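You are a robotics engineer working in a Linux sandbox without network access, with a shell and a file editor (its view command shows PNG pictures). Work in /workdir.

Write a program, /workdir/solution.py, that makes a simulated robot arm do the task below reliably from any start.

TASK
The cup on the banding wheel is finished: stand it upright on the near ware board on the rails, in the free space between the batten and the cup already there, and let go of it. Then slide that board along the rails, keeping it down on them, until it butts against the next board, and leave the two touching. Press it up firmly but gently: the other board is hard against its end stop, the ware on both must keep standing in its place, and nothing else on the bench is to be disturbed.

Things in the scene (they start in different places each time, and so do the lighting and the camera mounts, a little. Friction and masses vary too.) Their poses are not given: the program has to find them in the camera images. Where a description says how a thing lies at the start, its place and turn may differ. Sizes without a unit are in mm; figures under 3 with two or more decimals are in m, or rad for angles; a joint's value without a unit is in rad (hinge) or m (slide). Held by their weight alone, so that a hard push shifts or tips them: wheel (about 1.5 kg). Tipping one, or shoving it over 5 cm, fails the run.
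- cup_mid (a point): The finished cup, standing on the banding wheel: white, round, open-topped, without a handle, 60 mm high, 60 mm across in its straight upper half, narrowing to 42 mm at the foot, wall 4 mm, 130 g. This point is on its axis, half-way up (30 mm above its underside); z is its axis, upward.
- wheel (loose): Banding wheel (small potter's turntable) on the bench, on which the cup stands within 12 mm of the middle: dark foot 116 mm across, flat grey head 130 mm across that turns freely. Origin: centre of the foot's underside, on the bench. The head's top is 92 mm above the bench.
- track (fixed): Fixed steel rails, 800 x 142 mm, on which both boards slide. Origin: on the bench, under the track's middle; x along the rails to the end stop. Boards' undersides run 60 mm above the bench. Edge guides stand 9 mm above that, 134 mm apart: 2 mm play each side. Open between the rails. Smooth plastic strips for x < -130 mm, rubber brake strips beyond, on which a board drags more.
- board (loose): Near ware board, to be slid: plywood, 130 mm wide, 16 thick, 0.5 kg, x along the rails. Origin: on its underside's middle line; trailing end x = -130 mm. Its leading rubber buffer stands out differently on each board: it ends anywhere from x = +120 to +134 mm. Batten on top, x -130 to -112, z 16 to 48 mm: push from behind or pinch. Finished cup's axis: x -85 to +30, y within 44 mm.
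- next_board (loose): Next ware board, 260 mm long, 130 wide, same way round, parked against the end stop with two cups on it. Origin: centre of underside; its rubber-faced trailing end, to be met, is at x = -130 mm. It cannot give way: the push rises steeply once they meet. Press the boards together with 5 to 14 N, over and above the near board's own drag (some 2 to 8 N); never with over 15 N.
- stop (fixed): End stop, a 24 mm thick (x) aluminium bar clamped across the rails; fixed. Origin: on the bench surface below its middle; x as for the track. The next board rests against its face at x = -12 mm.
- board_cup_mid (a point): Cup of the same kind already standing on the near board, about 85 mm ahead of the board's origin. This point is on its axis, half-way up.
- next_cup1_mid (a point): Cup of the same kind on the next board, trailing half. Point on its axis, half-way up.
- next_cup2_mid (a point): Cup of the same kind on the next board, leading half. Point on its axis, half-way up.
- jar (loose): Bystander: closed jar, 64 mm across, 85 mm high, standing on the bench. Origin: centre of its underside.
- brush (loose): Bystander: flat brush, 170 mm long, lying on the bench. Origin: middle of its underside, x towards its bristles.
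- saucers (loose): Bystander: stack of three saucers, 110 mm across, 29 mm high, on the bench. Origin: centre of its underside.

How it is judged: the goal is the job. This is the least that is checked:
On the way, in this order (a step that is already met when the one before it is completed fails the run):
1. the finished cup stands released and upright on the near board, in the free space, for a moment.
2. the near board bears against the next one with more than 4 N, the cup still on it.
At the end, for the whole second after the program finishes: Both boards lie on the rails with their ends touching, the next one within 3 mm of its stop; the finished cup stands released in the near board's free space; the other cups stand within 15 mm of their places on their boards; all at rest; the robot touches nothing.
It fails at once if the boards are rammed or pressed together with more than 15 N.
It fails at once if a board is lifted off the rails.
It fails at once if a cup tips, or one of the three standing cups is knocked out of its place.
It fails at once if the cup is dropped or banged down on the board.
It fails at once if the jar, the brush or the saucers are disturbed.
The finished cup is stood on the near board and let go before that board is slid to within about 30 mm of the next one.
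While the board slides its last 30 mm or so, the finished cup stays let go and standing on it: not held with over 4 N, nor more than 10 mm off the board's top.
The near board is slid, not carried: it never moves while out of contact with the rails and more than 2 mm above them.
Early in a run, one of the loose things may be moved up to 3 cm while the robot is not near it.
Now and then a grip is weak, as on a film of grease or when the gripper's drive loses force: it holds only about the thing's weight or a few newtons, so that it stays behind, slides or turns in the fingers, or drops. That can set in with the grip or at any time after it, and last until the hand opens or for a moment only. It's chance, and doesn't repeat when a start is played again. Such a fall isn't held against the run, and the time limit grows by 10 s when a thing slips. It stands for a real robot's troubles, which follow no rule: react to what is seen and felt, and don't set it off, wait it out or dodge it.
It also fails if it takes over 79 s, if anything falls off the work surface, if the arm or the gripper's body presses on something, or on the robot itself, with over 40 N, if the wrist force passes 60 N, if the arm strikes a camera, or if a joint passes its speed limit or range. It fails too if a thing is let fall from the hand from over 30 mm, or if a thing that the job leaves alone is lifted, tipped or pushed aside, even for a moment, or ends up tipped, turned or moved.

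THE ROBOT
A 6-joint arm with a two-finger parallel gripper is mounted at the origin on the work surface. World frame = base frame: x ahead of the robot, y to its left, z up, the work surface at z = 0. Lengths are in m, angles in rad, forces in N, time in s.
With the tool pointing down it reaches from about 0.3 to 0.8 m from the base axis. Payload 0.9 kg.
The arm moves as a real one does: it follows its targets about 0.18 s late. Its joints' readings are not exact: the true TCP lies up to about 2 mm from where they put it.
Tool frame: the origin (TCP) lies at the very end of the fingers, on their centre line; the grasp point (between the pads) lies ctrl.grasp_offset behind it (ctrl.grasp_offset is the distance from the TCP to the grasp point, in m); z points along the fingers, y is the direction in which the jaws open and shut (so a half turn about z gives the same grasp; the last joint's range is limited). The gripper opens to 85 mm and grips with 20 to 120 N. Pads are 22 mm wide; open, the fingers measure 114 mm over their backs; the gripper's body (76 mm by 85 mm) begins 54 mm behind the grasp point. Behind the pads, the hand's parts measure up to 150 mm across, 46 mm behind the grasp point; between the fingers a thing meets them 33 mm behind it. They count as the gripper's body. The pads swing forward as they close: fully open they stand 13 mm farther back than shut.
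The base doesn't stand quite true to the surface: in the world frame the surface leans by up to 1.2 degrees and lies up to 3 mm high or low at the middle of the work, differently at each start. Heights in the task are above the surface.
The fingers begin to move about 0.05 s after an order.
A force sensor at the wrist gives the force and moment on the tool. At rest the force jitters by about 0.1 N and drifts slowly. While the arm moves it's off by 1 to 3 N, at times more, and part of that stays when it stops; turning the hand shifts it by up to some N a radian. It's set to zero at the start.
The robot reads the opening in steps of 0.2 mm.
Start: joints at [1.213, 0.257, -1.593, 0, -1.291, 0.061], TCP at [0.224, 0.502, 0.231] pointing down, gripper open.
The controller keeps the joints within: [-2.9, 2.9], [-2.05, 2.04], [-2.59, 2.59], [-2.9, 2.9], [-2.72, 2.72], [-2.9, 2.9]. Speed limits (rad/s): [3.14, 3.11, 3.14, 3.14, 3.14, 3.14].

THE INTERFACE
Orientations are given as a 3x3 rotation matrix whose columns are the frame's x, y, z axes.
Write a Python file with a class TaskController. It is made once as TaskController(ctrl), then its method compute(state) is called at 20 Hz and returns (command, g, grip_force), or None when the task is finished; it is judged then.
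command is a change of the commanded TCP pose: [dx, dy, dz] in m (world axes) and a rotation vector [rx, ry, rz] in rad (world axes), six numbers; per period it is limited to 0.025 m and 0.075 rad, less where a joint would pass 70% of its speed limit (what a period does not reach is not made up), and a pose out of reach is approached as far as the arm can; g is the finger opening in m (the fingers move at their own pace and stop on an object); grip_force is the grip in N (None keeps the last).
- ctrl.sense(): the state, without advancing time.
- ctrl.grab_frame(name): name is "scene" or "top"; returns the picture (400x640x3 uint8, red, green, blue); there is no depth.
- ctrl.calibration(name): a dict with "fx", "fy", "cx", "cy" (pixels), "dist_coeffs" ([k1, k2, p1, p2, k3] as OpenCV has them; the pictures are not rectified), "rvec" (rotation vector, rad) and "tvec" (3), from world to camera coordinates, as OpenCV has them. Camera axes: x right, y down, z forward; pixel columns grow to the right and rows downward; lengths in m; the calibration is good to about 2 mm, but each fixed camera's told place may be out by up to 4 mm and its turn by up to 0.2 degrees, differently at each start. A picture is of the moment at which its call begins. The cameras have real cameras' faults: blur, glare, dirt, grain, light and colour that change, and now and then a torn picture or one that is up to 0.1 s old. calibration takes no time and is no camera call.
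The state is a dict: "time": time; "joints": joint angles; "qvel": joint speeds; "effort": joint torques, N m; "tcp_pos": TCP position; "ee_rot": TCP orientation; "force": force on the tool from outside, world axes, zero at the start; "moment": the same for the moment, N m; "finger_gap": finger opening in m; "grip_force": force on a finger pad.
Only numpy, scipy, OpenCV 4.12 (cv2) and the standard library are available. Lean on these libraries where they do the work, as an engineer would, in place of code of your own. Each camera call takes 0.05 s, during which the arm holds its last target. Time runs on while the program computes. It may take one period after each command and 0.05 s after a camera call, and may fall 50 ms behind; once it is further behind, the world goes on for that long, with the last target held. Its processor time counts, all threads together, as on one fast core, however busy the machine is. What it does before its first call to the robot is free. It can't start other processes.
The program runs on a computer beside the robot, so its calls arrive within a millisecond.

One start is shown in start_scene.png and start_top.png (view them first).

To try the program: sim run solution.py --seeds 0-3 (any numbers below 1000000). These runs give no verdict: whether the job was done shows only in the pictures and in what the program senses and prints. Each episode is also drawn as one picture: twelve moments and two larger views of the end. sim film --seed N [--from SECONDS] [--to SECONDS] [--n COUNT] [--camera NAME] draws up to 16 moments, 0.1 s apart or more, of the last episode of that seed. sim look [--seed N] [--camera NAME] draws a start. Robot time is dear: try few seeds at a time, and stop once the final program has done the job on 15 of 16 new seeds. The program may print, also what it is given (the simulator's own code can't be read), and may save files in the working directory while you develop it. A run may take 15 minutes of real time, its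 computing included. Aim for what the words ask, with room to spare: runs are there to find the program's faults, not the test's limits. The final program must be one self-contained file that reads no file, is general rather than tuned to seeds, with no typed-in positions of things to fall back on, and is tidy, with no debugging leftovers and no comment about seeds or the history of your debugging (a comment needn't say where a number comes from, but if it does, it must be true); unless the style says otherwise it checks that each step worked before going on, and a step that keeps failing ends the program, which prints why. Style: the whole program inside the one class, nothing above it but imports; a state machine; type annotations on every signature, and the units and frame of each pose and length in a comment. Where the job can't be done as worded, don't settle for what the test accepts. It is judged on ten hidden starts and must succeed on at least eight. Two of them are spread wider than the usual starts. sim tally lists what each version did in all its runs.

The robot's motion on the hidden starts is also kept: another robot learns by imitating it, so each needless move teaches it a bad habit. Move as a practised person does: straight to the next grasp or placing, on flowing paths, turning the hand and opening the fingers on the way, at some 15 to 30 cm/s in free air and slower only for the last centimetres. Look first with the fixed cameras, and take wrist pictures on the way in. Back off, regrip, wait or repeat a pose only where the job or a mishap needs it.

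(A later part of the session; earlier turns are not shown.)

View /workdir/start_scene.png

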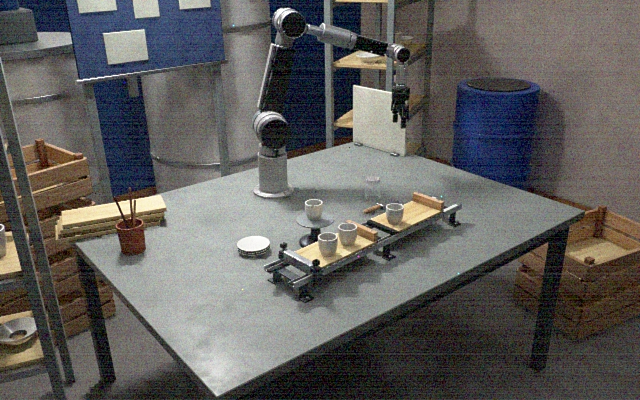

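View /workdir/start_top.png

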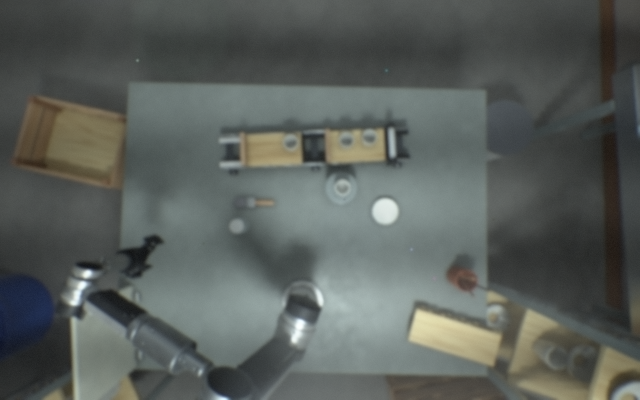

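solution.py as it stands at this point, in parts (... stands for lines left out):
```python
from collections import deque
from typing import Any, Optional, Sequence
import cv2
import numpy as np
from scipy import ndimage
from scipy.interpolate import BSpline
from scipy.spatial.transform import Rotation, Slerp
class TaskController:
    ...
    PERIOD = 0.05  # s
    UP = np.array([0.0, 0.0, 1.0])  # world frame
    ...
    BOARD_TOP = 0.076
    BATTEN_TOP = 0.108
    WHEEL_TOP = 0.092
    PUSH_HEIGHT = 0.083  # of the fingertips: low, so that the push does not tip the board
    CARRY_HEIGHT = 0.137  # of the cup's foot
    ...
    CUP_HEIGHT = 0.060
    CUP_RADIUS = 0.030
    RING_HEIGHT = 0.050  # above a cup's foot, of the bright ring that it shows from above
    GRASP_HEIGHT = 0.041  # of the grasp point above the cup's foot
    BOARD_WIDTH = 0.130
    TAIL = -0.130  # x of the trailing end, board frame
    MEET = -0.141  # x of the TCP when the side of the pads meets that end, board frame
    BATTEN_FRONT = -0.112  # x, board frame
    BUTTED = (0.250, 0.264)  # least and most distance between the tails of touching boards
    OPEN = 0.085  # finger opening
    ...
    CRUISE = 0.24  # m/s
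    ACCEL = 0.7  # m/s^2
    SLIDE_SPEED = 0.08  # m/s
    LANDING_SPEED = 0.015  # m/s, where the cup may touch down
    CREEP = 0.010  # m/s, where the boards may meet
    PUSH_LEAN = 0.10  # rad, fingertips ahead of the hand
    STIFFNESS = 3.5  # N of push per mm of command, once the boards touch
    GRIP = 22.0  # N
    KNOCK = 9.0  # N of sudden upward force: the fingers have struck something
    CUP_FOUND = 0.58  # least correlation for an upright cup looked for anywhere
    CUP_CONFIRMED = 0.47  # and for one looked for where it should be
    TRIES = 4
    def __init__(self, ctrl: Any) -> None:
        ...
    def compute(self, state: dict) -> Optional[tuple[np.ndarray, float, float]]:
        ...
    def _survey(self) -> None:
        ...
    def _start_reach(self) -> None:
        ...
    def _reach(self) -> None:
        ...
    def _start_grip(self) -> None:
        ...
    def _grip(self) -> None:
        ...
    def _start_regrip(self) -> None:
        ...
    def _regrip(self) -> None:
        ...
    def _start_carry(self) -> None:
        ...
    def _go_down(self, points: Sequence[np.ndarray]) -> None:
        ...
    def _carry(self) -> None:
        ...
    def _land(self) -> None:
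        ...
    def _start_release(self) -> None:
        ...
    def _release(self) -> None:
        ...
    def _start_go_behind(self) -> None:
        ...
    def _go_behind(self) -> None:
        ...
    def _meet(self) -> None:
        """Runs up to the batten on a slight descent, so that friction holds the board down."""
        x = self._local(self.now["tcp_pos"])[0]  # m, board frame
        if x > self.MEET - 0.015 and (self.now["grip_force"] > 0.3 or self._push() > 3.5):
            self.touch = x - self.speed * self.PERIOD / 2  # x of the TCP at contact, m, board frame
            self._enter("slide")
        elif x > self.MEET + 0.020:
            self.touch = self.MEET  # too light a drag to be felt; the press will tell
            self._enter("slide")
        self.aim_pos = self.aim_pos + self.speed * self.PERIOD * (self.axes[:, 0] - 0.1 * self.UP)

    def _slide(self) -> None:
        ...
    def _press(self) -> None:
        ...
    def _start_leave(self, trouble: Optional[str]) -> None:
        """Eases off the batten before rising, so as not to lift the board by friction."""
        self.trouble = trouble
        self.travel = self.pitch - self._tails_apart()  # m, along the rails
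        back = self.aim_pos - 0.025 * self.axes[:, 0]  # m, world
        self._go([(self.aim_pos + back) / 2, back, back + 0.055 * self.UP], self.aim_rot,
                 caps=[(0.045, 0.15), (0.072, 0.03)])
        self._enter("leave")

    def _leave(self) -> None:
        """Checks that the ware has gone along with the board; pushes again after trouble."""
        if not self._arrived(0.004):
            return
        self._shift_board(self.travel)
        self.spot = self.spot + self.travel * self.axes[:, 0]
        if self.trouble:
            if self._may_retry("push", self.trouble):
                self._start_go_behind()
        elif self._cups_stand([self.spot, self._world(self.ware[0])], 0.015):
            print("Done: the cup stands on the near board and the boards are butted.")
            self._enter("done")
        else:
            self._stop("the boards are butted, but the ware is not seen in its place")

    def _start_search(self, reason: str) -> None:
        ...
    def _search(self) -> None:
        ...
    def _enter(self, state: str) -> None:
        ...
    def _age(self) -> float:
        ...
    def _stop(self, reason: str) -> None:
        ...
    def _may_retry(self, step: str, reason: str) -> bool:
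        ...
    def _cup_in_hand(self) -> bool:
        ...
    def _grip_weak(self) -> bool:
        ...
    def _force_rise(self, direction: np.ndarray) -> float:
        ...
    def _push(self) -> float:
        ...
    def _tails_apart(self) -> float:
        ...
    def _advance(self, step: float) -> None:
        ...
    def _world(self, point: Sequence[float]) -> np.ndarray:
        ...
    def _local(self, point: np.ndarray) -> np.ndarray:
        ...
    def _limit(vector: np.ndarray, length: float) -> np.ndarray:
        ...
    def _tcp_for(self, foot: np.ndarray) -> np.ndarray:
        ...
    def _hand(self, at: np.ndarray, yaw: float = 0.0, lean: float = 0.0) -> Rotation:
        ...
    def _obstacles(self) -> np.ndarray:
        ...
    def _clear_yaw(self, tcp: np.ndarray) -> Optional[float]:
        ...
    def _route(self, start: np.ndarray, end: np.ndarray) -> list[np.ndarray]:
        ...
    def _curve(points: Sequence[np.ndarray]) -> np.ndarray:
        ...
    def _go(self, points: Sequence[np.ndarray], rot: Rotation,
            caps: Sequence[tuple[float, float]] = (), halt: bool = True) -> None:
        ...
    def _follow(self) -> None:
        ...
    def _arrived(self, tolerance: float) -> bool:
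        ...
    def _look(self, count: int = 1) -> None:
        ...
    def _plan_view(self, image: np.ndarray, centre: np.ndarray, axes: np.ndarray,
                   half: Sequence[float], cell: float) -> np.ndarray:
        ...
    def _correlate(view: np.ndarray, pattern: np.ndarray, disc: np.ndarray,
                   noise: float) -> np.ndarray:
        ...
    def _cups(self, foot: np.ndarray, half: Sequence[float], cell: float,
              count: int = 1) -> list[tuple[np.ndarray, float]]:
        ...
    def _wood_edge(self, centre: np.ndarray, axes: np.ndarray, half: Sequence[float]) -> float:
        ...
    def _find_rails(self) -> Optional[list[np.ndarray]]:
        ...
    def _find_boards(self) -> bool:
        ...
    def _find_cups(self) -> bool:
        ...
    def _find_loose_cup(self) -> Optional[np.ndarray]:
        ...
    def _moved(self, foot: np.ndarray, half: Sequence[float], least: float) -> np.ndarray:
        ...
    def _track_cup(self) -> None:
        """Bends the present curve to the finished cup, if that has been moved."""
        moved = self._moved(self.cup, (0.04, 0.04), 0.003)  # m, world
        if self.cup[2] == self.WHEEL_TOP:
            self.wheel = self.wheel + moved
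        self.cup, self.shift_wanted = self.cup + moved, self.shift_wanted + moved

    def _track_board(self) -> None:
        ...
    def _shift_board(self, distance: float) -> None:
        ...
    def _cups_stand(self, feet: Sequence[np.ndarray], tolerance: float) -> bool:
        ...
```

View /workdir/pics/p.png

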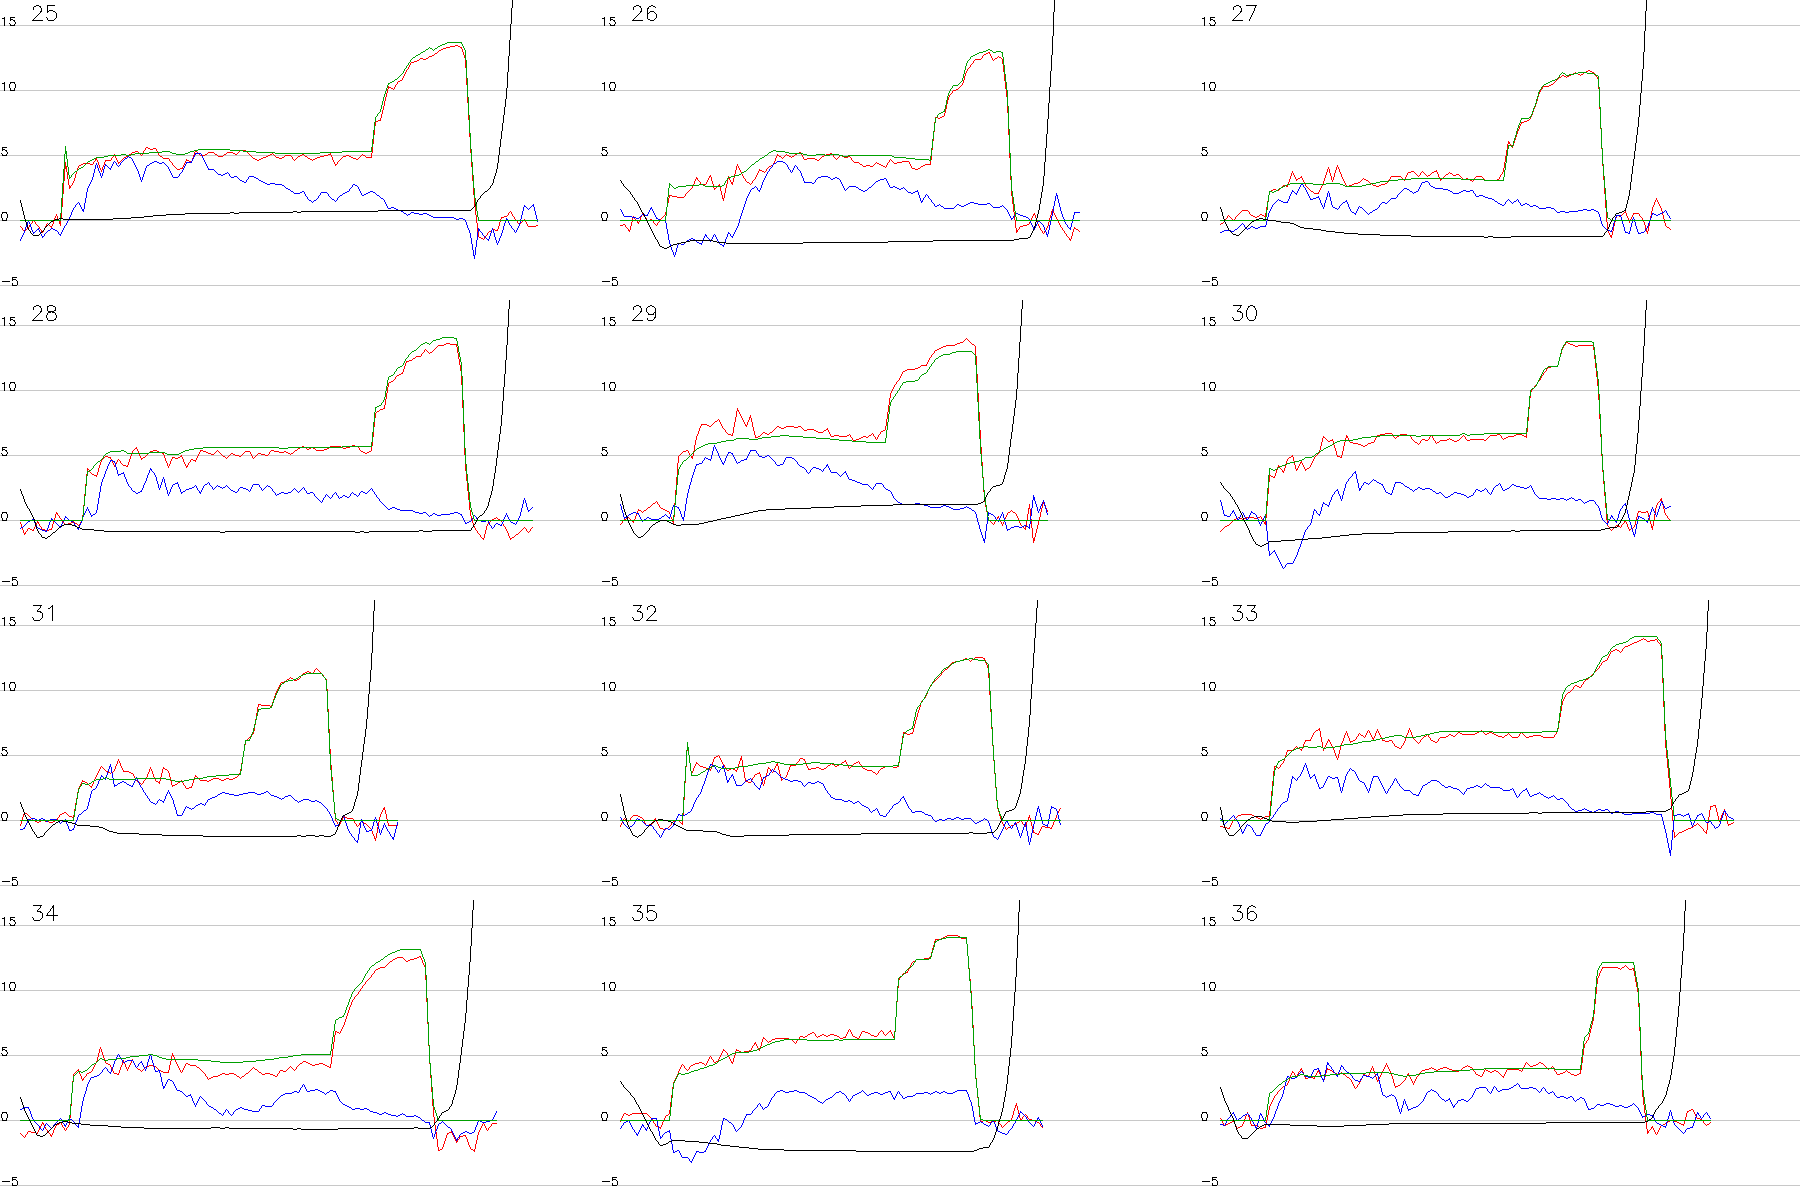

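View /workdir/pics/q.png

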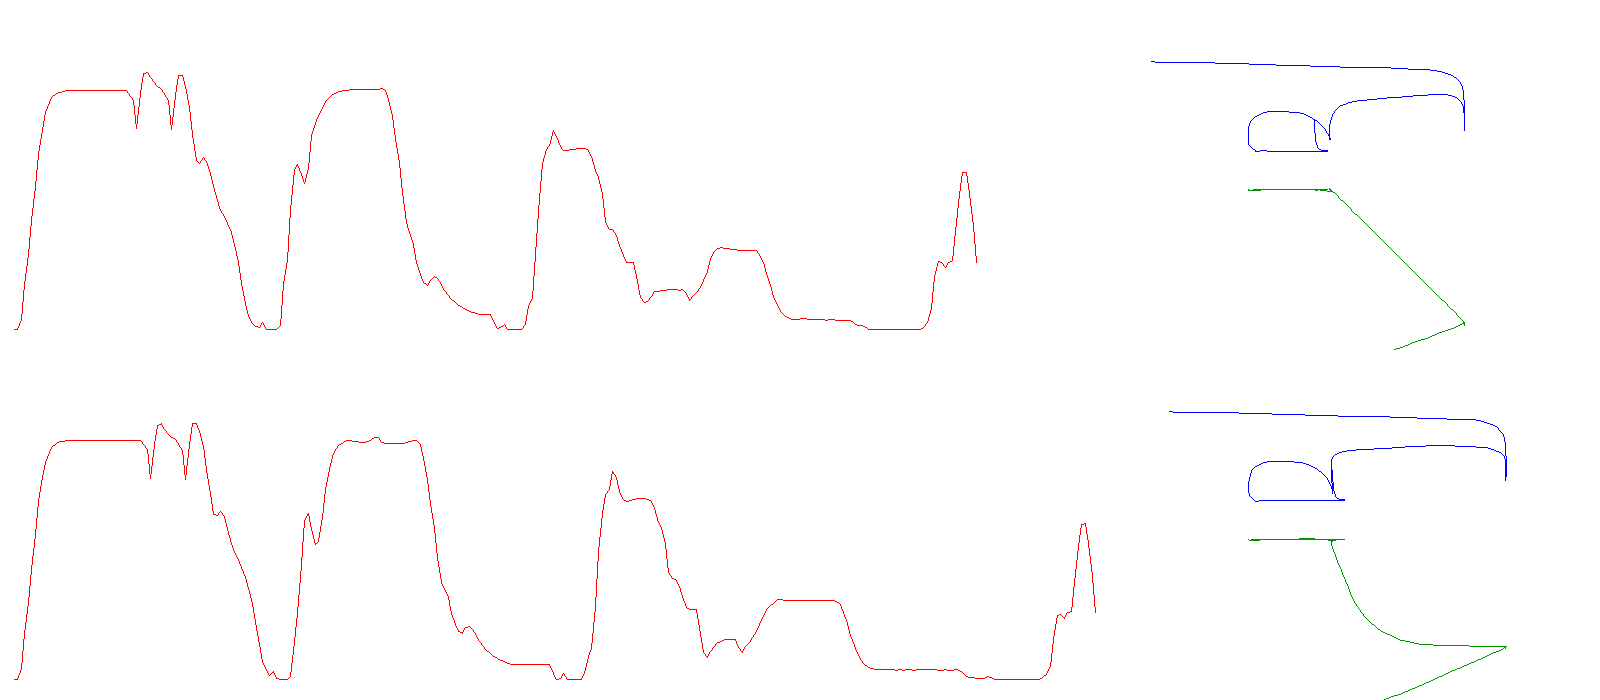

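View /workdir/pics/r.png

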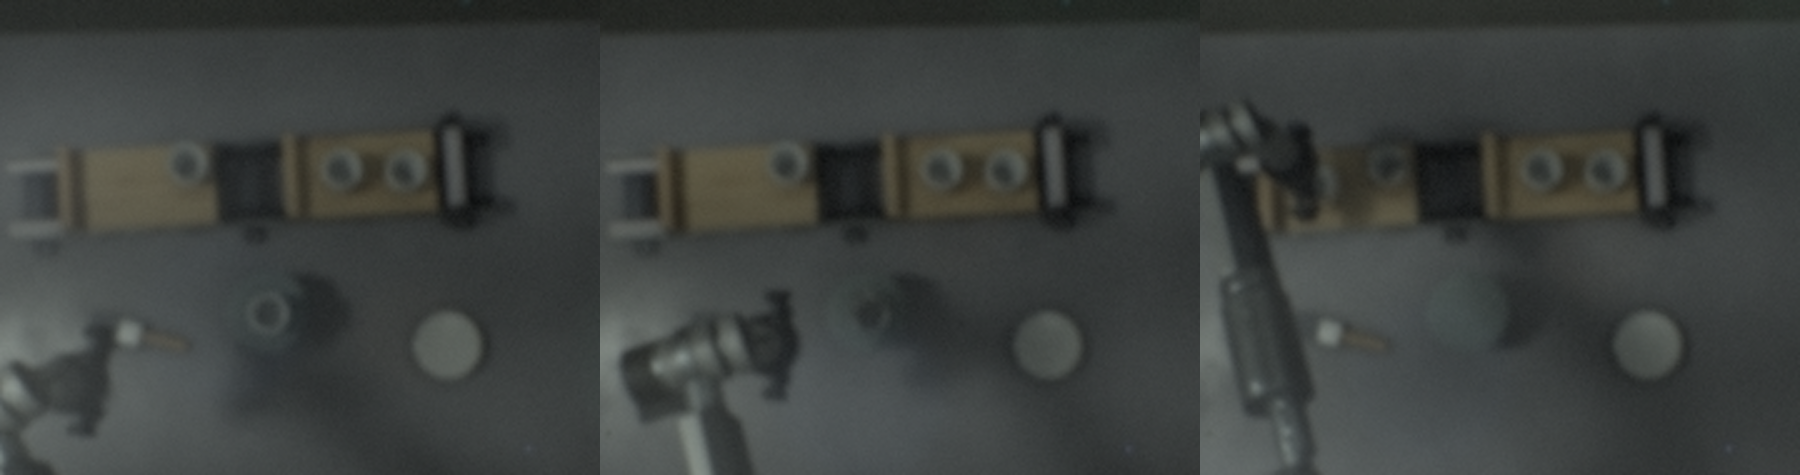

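```bash
cd /workdir; python - <<'E'
s=open('solution.py').read()
def R(a,b,n=1):
    global s
    assert s.count(a)==n,(a,s.count(a))
    s=s.replace(a,b)
R('- 0.1 * self.UP)','- 0.15 * self.UP)')
R('(0.04, 0.04), 0.003)','(0.04, 0.04), 0.004)')
R('''        self.trouble = trouble
''','''        self.trouble = trouble
        self.last_push = self._push()  # N
''')
R('''            print("Done: the cup stands on the near board and the boards are butted.")''','''            print(f"Done: the cup stands on the near board, which was butted with "
                  f"{self.last_push - self.drag:.1f} N over a drag of {self.drag:.1f} N.")''')
open('solution.py','w').write(s)
E
awk 'length>100{print FILENAME": "FNR": "length}' solution.py; sed -n 1,470p solution.py
```

```text
solution.py: 175: 101
solution.py: 182: 101
solution.py: 202: 103
solution.py: 265: 101
solution.py: 457: 102
solution.py: 603: 101
solution.py: 609: 102
solution.py: 669: 101
solution.py: 671: 103
from collections import deque
from typing import Any, Optional, Sequence

import cv2
import numpy as np
from scipy import ndimage
from scipy.interpolate import BSpline
from scipy.spatial.transform import Rotation, Slerp


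class TaskController:
    """Stands the finished cup on the near ware board, then butts that board against the next.

    States: survey, reach, grip, carry, land, release, go_behind, meet, slide, press, leave.
    A weak grip leads by regrip back to grip; a lost cup by search to reach or to go_behind.

    Lengths are in m, angles in rad, forces in N, times in s. Poses are in the world frame
    unless marked "board frame": origin on the bench under the near board's origin (before
    the slide), x along the rails to the stop, z up.
    """

    PERIOD = 0.05  # s
    UP = np.array([0.0, 0.0, 1.0])  # world frame

    # Heights above the bench, m.
    BOARD_TOP = 0.076
    BATTEN_TOP = 0.108
    WHEEL_TOP = 0.092
    PUSH_HEIGHT = 0.083  # of the fingertips: low, so that the push does not tip the board
    CARRY_HEIGHT = 0.137  # of the cup's foot

    # Sizes, m.
    CUP_HEIGHT = 0.060
    CUP_RADIUS = 0.030
    RING_HEIGHT = 0.050  # above a cup's foot, of the bright ring that it shows from above
    GRASP_HEIGHT = 0.041  # of the grasp point above the cup's foot
    BOARD_WIDTH = 0.130
    TAIL = -0.130  # x of the trailing end, board frame
    MEET = -0.141  # x of the TCP when the side of the pads meets that end, board frame
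    BATTEN_FRONT = -0.112  # x, board frame
    BUTTED = (0.250, 0.264)  # least and most distance between the tails of touching boards
    OPEN = 0.085  # finger opening

    # Motion.
    CRUISE = 0.24  # m/s
    ACCEL = 0.7  # m/s^2
    SLIDE_SPEED = 0.08  # m/s
    LANDING_SPEED = 0.015  # m/s, where the cup may touch down
    CREEP = 0.010  # m/s, where the boards may meet
    PUSH_LEAN = 0.10  # rad, fingertips ahead of the hand
    STIFFNESS = 3.5  # N of push per mm of command, once the boards touch

    GRIP = 22.0  # N
    KNOCK = 9.0  # N of sudden upward force: the fingers have struck something
    CUP_FOUND = 0.58  # least correlation for an upright cup looked for anywhere
    CUP_CONFIRMED = 0.47  # and for one looked for where it should be
    TRIES = 4

    def __init__(self, ctrl: Any) -> None:
        self.ctrl = ctrl
        self.camera = ctrl.calibration("top")
        self.now = ctrl.sense()
        self.home = np.array(self.now["tcp_pos"])  # m, world
        # TCP pose (m, world) commanded so far, and the one wanted after this period.
        self.sent_pos, self.sent_rot = self.home.copy(), Rotation.from_matrix(self.now["ee_rot"])
        self.aim_pos, self.aim_rot = self.home.copy(), self.sent_rot
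        self.opening = self.OPEN  # m
        self.path: Optional[np.ndarray] = None  # TCP positions, m, world
        self.forces: deque = deque(maxlen=16)  # latest wrist forces, N, world
        self.failures: dict[str, int] = {}
        self.states = {
            "survey": self._survey, "reach": self._reach, "grip": self._grip,
            "carry": self._carry, "land": self._land, "release": self._release,
            "go_behind": self._go_behind, "meet": self._meet, "slide": self._slide,
            "press": self._press, "leave": self._leave,
            "regrip": self._regrip, "search": self._search,
        }
        self._enter("survey")

    def compute(self, state: dict) -> Optional[tuple[np.ndarray, float, float]]:
        """Runs one period of the present state and steps the TCP towards its aim."""
        self.now = state
        self.forces.append(np.array(state["force"]))
        self.states[self.state]()
        if self.state == "done":
            return None
        if self.path is not None:
            self._follow()
        move = self._limit(self.aim_pos - self.sent_pos, 0.0249)  # m, world
        turn = self._limit((self.aim_rot * self.sent_rot.inv()).as_rotvec(), 0.074)  # rad, world
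        self.sent_pos = self.sent_pos + move
        self.sent_rot = Rotation.from_rotvec(turn) * self.sent_rot
        return np.r_[move, turn], self.opening, self.GRIP

    # ------------------------------------------------------------------ states

    def _survey(self) -> None:
        """Finds the boards and the four cups."""
        self._look(3)
        if self._find_boards() and self._find_cups():
            self._start_reach()
        else:
            self._may_retry("survey", "the boards and their cups cannot be made out")

    def _start_reach(self) -> None:
        """Sets off for the cup, in one curve that ends straight down over it."""
        grasp = self._tcp_for(self.cup)  # m, world
        yaw = self._clear_yaw(grasp)
        if yaw is None:
            self._stop("there is no room for the hand around the cup")
            return
        above = np.r_[grasp[:2], max(grasp[2] + 0.10, 0.19)]  # m, world
        self.opening = self.OPEN
        self._go([above + self._limit(self.aim_pos - above, 0.13), above, grasp + 0.04 * self.UP,
                  grasp], self._hand(grasp, yaw),
                 caps=[(0.0, 0.06), (0.03, 0.12), (0.08, self.CRUISE)])
        self.looks = [0.12, 0.24]  # m from the cup, at which to check that it has not moved
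        self._enter("reach")

    def _reach(self) -> None:
        """Moves around the cup, following it if it is moved meanwhile."""
        away = np.linalg.norm(self.now["tcp_pos"][:2] - self.cup[:2])  # m
        if self.looks and away < self.looks[-1]:
            self.looks = [distance for distance in self.looks if distance < away]
            self._look()
            self._track_cup()
            self._track_board()
        if self._force_rise(self.UP) > self.KNOCK:
            self._start_search("the fingers keep striking something on the way down")
        elif self._arrived(0.006):
            self._start_grip()

    def _start_grip(self) -> None:
        self.opening = 0.0
        self._enter("grip")

    def _grip(self) -> None:
        """Closes on the cup and checks the hold."""
        if self._age() > 0.3 and self._cup_in_hand() and not self._grip_weak():
            self._start_carry()
        elif self._age() > 0.7:
            if self._cup_in_hand():
                self._start_regrip()
            else:
                self._start_search("the fingers keep missing the cup")

    def _start_regrip(self) -> None:
        """Takes a weakly held cup back down to where it stood."""
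        if self._may_retry("cup", "the grip keeps going weak"):
            self._go([self._tcp_for(self.cup)], self.aim_rot, caps=[(0.0, self.LANDING_SPEED)])
            self._enter("regrip")

    def _regrip(self) -> None:
        """Lets go once the cup is down, and closes on it afresh."""
        if self.opening > 0.0:
            wide = self.now["finger_gap"] > self.OPEN - 0.006
            if (wide and self.forces[-1][2] > self.KNOCK) or self._age() > 5.0:
                self._start_search("the cup cannot be gripped afresh")
            elif wide and self._arrived(0.003):
                self._start_grip()
        elif not self._cup_in_hand():
            self._start_search("the cup keeps slipping out of the fingers")
        elif self._arrived(0.003) or (self._age() > 0.25 and self.forces[-1][2] > 4.0):
            self.opening = self.OPEN
            self._go([self._tcp_for(self.cup)], self.aim_rot, caps=[(0.0, 0.04)])

    def _start_carry(self) -> None:
        """Lifts straight up, swings round the standing ware and comes down on the free space."""
        free = (self.BATTEN_FRONT + self.ware[0][0] - self.CUP_RADIUS) / 2  # x, m, board frame
        self.spot = self._world([free, 0.0, self.BOARD_TOP])  # the cup's foot, m, world
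        level = self._tcp_for(self.CARRY_HEIGHT * self.UP)[2]  # m, world z
        lifted = np.r_[self.aim_pos[:2], level + 0.020]  # m, world
        over = np.r_[self.spot[:2], level]  # m, world
        self.slipped = self.wary = False  # the grip went weak; the descent allows for that
        self._go_down([lifted - 0.050 * self.UP, *self._route(lifted, over), over - 0.040 * self.UP])

    def _go_down(self, points: Sequence[np.ndarray]) -> None:
        """Carries the cup by `points` (m, world) and on down to the board, ever slower."""
        beyond = 0.016  # m past the expected touch-down, for the bench's lean
        slow = beyond + (0.032 if self.wary else 0.006)  # m
        self._go([*points, self._tcp_for(self.spot) - beyond * self.UP], self._hand(self.spot),
                 caps=[(slow, self.LANDING_SPEED), (slow + 0.025, 0.06), (slow + 0.08, self.CRUISE)])
        self._enter("carry")

    def _carry(self) -> None:
        """Carries the cup until the board is felt under it."""
        tcp = self.now["tcp_pos"]  # m, world
        # A cup that has slid down in the fingers lands early.
        landing = np.linalg.norm(tcp - self._tcp_for(self.spot)) < 0.040
        rise = self._force_rise(self.UP)  # N
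        self.slipped = self.slipped or self._grip_weak()
        if not self._cup_in_hand():
            self._start_search("the cup keeps slipping out of the fingers")
        elif landing and rise > 3.5:
            self.path, self.aim_pos[2] = None, tcp[2]
            self.hanging = self.forces[-1][2] - rise  # N, world z, with the cup in the air
            self._enter("land")
        elif self._arrived(0.001):  # a weak grip slides down the standing cup unfelt
            self._start_release()
        elif self.slipped and np.linalg.norm(self.aim_pos - self._tcp_for(self.cup)) < 0.025:
            self._start_regrip()
        elif self.slipped and not self.wary and np.linalg.norm((self.aim_pos - self.spot)[:2]) < 0.003:
            self.wary = True
            self._go_down([])

    def _land(self) -> None:
        """Lets go only if the board goes on bearing the cup."""
        if self.forces[-1][2] - self.hanging > 3.0:
            self._start_release()
        else:
            self._go_down([])

    def _start_release(self) -> None:
        self.path, self.opening = None, self.OPEN
        self._enter("release")

    def _release(self) -> None:
        """Opens the fingers, and meanwhile checks where the board lies."""
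        if self.now["finger_gap"] > self.OPEN - 0.012:
            self._look()
            self._track_board()
            self._start_go_behind()
        elif self._age() > 2.0:
            self._stop("the fingers do not open")

    def _start_go_behind(self) -> None:
        """Arcs over the batten and down behind it, ending on the line of the push."""
        over = max(self.aim_pos[2], self.BATTEN_TOP) + 0.030  # m, world z
        behind = self.TAIL - 0.040  # x, m, board frame
        self._go([np.r_[self.aim_pos[:2], over], self._world([behind, 0.0, over + 0.010]),
                  self._world([behind, 0.0, self.PUSH_HEIGHT]),
                  self._world([behind + 0.014, 0.0, self.PUSH_HEIGHT])],
                 self._hand(self.spot, lean=self.PUSH_LEAN),
                 caps=[(0.0, 0.04), (0.06, 0.18)], halt=False)
        self._enter("go_behind")

    def _go_behind(self) -> None:
        """Shuts the fingers once they are clear of the cup, and checks that it stands."""
        if np.linalg.norm(self.now["tcp_pos"][:2] - self.spot[:2]) > 0.045:
            self.opening = 0.0
        if self._force_rise(self.UP) > self.KNOCK:
            self._start_search("the fingers keep striking something behind the board")
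        elif self.clock >= self.times[-1]:
            if self._cups_stand([self.spot], 0.02):
                self.path = None
                self.speed = 0.04  # m/s
                self.free_force = np.median(self.forces, axis=0)  # N, world
                self._enter("meet")
            else:
                self._start_search("the cup does not stand on the board")

    def _meet(self) -> None:
        """Runs up to the batten on a slight descent, so that friction holds the board down."""
        x = self._local(self.now["tcp_pos"])[0]  # m, board frame
        if x > self.MEET - 0.015 and (self.now["grip_force"] > 0.3 or self._push() > 3.5):
            self.touch = x - self.speed * self.PERIOD / 2  # x of the TCP at contact, m, board frame
            self._enter("slide")
        elif x > self.MEET + 0.020:
            self.touch = self.MEET  # too light a drag to be felt; the press will tell
            self._enter("slide")
        self.aim_pos = self.aim_pos + self.speed * self.PERIOD * (self.axes[:, 0] - 0.15 * self.UP)

    def _slide(self) -> None:
        """Pushes the board along, slowing to a creep before the buffer can meet the next one."""
        earliest = min(self.touch, self.MEET + 0.002) + self.pitch - self.BUTTED[1]  # x, board frame
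        room = earliest - 0.005 - self._local(self.aim_pos)[0]  # m
        self.speed = min(self.speed + 0.01, self.SLIDE_SPEED, self.CREEP + 5.0 * max(room, 0.0))
        rise = self._force_rise(-self.axes[:, 0])  # N
        under_way = self.pitch - self._tails_apart() > 0.025 or self._age() > 0.5
        if under_way and rise > (2.5 if room < 0.0 else 6.0):
            self.drag = self._push() - rise  # N
            self.met = self._tails_apart()  # m
            self.steps = deque([self.speed * self.PERIOD] * 3, maxlen=3)  # m, not yet carried out
            self.firm = 0  # periods for which the press has been firm
            self._enter("press")
        elif self._tails_apart() < self.BUTTED[0] - 0.02:
            self._start_leave("the next board was not felt where it should be")
        else:
            self._advance(self.speed * self.PERIOD)

    def _press(self) -> None:
        """Brings the force between the boards to a firm but gentle value."""
        # With a high drag the aim is lower, in case the rails' friction relaxes at rest.
        wanted = np.clip(13.5 - self.drag, 7.5, 8.5)  # N
        pressed = self._push() - self.drag  # N
        self.firm = self.firm + 1 if pressed > wanted - 0.8 else 0
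        if self.firm >= 4:
            jammed = self._tails_apart() > self.BUTTED[1] + 0.015
            self._start_leave("the board jams short of the next one" if jammed else None)
        elif self.met - self._tails_apart() > 0.003 and pressed < 4.0:
            self.speed = self.CREEP  # the board still moves: that rise was only drag
            self._enter("slide")
        elif self._age() > 5.0:
            self._start_leave("the boards cannot be pressed together")
        else:
            short = 0.001 * (wanted - pressed) / self.STIFFNESS - sum(self.steps)  # m
            self.steps.append(np.clip(0.5 * short, -0.002, self.CREEP * self.PERIOD))
            self.aim_pos = self.aim_pos + self.steps[-1] * self.axes[:, 0]

    def _start_leave(self, trouble: Optional[str]) -> None:
        """Eases off the batten before rising, so as not to lift the board by friction."""
        self.trouble = trouble
        self.last_push = self._push()  # N
        self.travel = self.pitch - self._tails_apart()  # m, along the rails
        back = self.aim_pos - 0.025 * self.axes[:, 0]  # m, world
        self._go([(self.aim_pos + back) / 2, back, back + 0.055 * self.UP], self.aim_rot,
                 caps=[(0.045, 0.15), (0.072, 0.03)])
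        self._enter("leave")

    def _leave(self) -> None:
        """Checks that the ware has gone along with the board; pushes again after trouble."""
        if not self._arrived(0.004):
            return
        self._shift_board(self.travel)
        self.spot = self.spot + self.travel * self.axes[:, 0]
        if self.trouble:
            if self._may_retry("push", self.trouble):
                self._start_go_behind()
        elif self._cups_stand([self.spot, self._world(self.ware[0])], 0.015):
            print(f"Done: the cup stands on the near board, which was butted with "
                  f"{self.last_push - self.drag:.1f} N over a drag of {self.drag:.1f} N.")
            self._enter("done")
        else:
            self._stop("the boards are butted, but the ware is not seen in its place")

    def _start_search(self, reason: str) -> None:
        """Opens the hand and draws it up and out of the top camera's way."""
        if not self._may_retry("cup", reason):
            return
        self.opening = self.OPEN
        self.aim_pos[2] = max(self.aim_pos[2], self.now["tcp_pos"][2])
        risen = np.r_[self.aim_pos[:2], self.home[2]]  # m, world
        self._go([risen - 0.03 * self.UP, risen, risen + self._limit(self.home - risen, 0.20)],
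                 self.aim_rot)
        self._enter("search")

    def _search(self) -> None:
        """Looks for the cup anew and goes on from wherever it stands."""
        if not self._arrived(0.01):
            return
        self._look(3)
        self._track_board()
        foot = self._find_loose_cup()  # m, world
        if foot is None:
            if np.linalg.norm(self.aim_pos - self.home) > 0.01:
                self._go([self.home], self.aim_rot)
            else:
                self._may_retry("search", "the cup is not standing anywhere it can be taken from")
            return
        x, y, z = self._local(foot)  # m, board frame
        if z == self.BOARD_TOP and -0.078 < x < 0.022 and abs(y) < 0.036:
            self.spot = foot
            self._start_go_behind()
        else:
            self.cup = foot
            self._start_reach()

    # ------------------------------------------------------- state bookkeeping

    def _enter(self, state: str) -> None:
        self.state, self.since = state, self.now["time"]

    def _age(self) -> float:
        """Time in the present state, s."""
        return self.now["time"] - self.since

    def _stop(self, reason: str) -> None:
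        print(f"Stopped in state '{self.state}': {reason}.")
        self._enter("done")

    def _may_retry(self, step: str, reason: str) -> bool:
        """Counts a failure of a step, and ends the program when there have been too many."""
        self.failures[step] = self.failures.get(step, 0) + 1
        if self.failures[step] >= self.TRIES:
            self._stop(reason)
        return self.state != "done"

    # ------------------------------------------------------------------- touch

    def _cup_in_hand(self) -> bool:
        return abs(self.now["finger_gap"] - 2 * self.CUP_RADIUS) < 0.009

    def _grip_weak(self) -> bool:
        return self.now["grip_force"] < 0.7 * self.GRIP

    def _force_rise(self, direction: np.ndarray) -> float:
        """The wrist force along a world direction, less its recent level, N."""
        along = np.array(self.forces) @ direction
        return along[-1] - np.median(along[:-3] if len(along) > 3 else along)

    def _push(self) -> float:
        """The force with which the fingers push along the rails, N."""
        return (self.free_force - self.forces[-1]) @ self.axes[:, 0]

    def _tails_apart(self) -> float:
        """Distance between the two boards' trailing ends during the push, m."""
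        return self.pitch - (self._local(self.now["tcp_pos"])[0] - self.touch)

    def _advance(self, step: float) -> None:
        """Aims `step` m further along the rails, rising or sinking so as to bear down lightly."""
        bearing = (self.forces[-1] - self.free_force)[2]  # N
        rise = np.clip(3e-5 * (bearing - 2.0), -1.5e-4, 0.5e-4)  # m
        self.aim_pos = self.aim_pos + step * self.axes[:, 0] + rise * self.UP

    # ---------------------------------------------------------------- geometry

    def _world(self, point: Sequence[float]) -> np.ndarray:
        """Board frame to world frame, m."""
        return self.origin + np.asarray(point) @ self.axes.T

    def _local(self, point: np.ndarray) -> np.ndarray:
        """World frame to board frame, m."""
        return (point - self.origin) @ self.axes

    @staticmethod
    def _limit(vector: np.ndarray, length: float) -> np.ndarray:
        """The vector, shortened to `length` if it is longer."""
        return vector * min(1.0, length / max(np.linalg.norm(vector), 1e-9))

    def _tcp_for(self, foot: np.ndarray) -> np.ndarray:
        """The TCP position that holds a cup with its foot at `foot` (both m, world)."""
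        return foot + (self.GRASP_HEIGHT - self.ctrl.grasp_offset) * self.UP

    def _hand(self, at: np.ndarray, yaw: float = 0.0, lean: float = 0.0) -> Rotation:
        """Tool orientation (world) for working at `at` (m, world).

        It points down, or `lean` rad forward, with the jaws `yaw` rad from across the rails.
        """
        hand = Rotation.from_matrix(self.axes) * Rotation.from_euler("ZYX", [yaw, -lean, np.pi])
        both = [hand, hand * Rotation.from_rotvec(np.pi * self.UP)]
        # Of the two equal grasps, the one whose y lies this way keeps the last joint in range.
        heading = Rotation.from_rotvec(-0.45 * self.UP).apply(at)
        return max(both, key=lambda rot: rot.as_matrix()[:, 1] @ heading)

    def _obstacles(self) -> np.ndarray:
        """What the hand and cup must miss, as upright cylinders: x, y, radius, top (m, world)."""
        across = np.linspace(-0.056, 0.056, 7)
        rows = [(x, y, self.CUP_RADIUS, z + self.CUP_HEIGHT) for x, y, z in self.ware]
        rows += [(x + self.TAIL + 0.009, y, 0.012, self.BATTEN_TOP)
                 for x in (0.0, self.pitch) for y in across]
        rows += [(self.pitch + 0.142, 1.5 * y, 0.015, 0.13) for y in across]  # stop and its knobs
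        rows += [(x, 0.0, 0.073, self.BOARD_TOP) for x in np.arange(-0.25, self.pitch + 0.25, 0.02)]
        rows = np.array(rows)
        rows[:, :2] = self._world(rows[:, :3])[:, :2]
        return np.vstack([rows, [*self.wheel[:2], 0.075, self.WHEEL_TOP]])

    def _clear_yaw(self, tcp: np.ndarray) -> Optional[float]:
        """The least turn of the jaws (rad) that leaves the open hand room at `tcp` (m, world)."""
        # Fingers, knuckles, body: half sizes along tool x and y, and height above the TCP, m.
        parts = [(0.016, 0.057, 0.008), (0.022, 0.075, 0.050), (0.043, 0.043, 0.070)]
        things = self._obstacles()
        room = {}  # m
        for yaw in sorted(np.radians(np.arange(-75, 91, 15)), key=abs):
            offset = np.abs((things[:, :2] - tcp[:2]) @ self._hand(tcp, yaw).as_matrix()[:2, :2])
            room[yaw] = 0.02
            for half_x, half_y, height in parts:
                gaps = np.linalg.norm(np.maximum(offset - (half_x, half_y), 0), axis=1) - things[:, 2]
                room[yaw] = gaps[things[:, 3] > tcp[2] + height - 0.008].min(initial=room[yaw])
        best = max(room, key=room.get)
        return best if room[best] > 0.002 else None

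    def _route(self, start: np.ndarray, end: np.ndarray) -> list[np.ndarray]:
        """Curve control points (m, world) that bow just enough to pass beside the tall things."""
        things = self._obstacles()
        things = things[things[:, 3] > self.WHEEL_TOP]
        corner = self._world([self._local(end)[0], self._local(start)[1] * 1.3, end[2]])
        routes = []
        for bow in np.linspace(0.0, 1.0, 6):
            points = [start, (1 - bow) * (start + end) / 2 + bow * corner, end]
            gaps = np.linalg.norm(self._curve(points)[::10, None, :2] - things[:, :2], axis=2)
```

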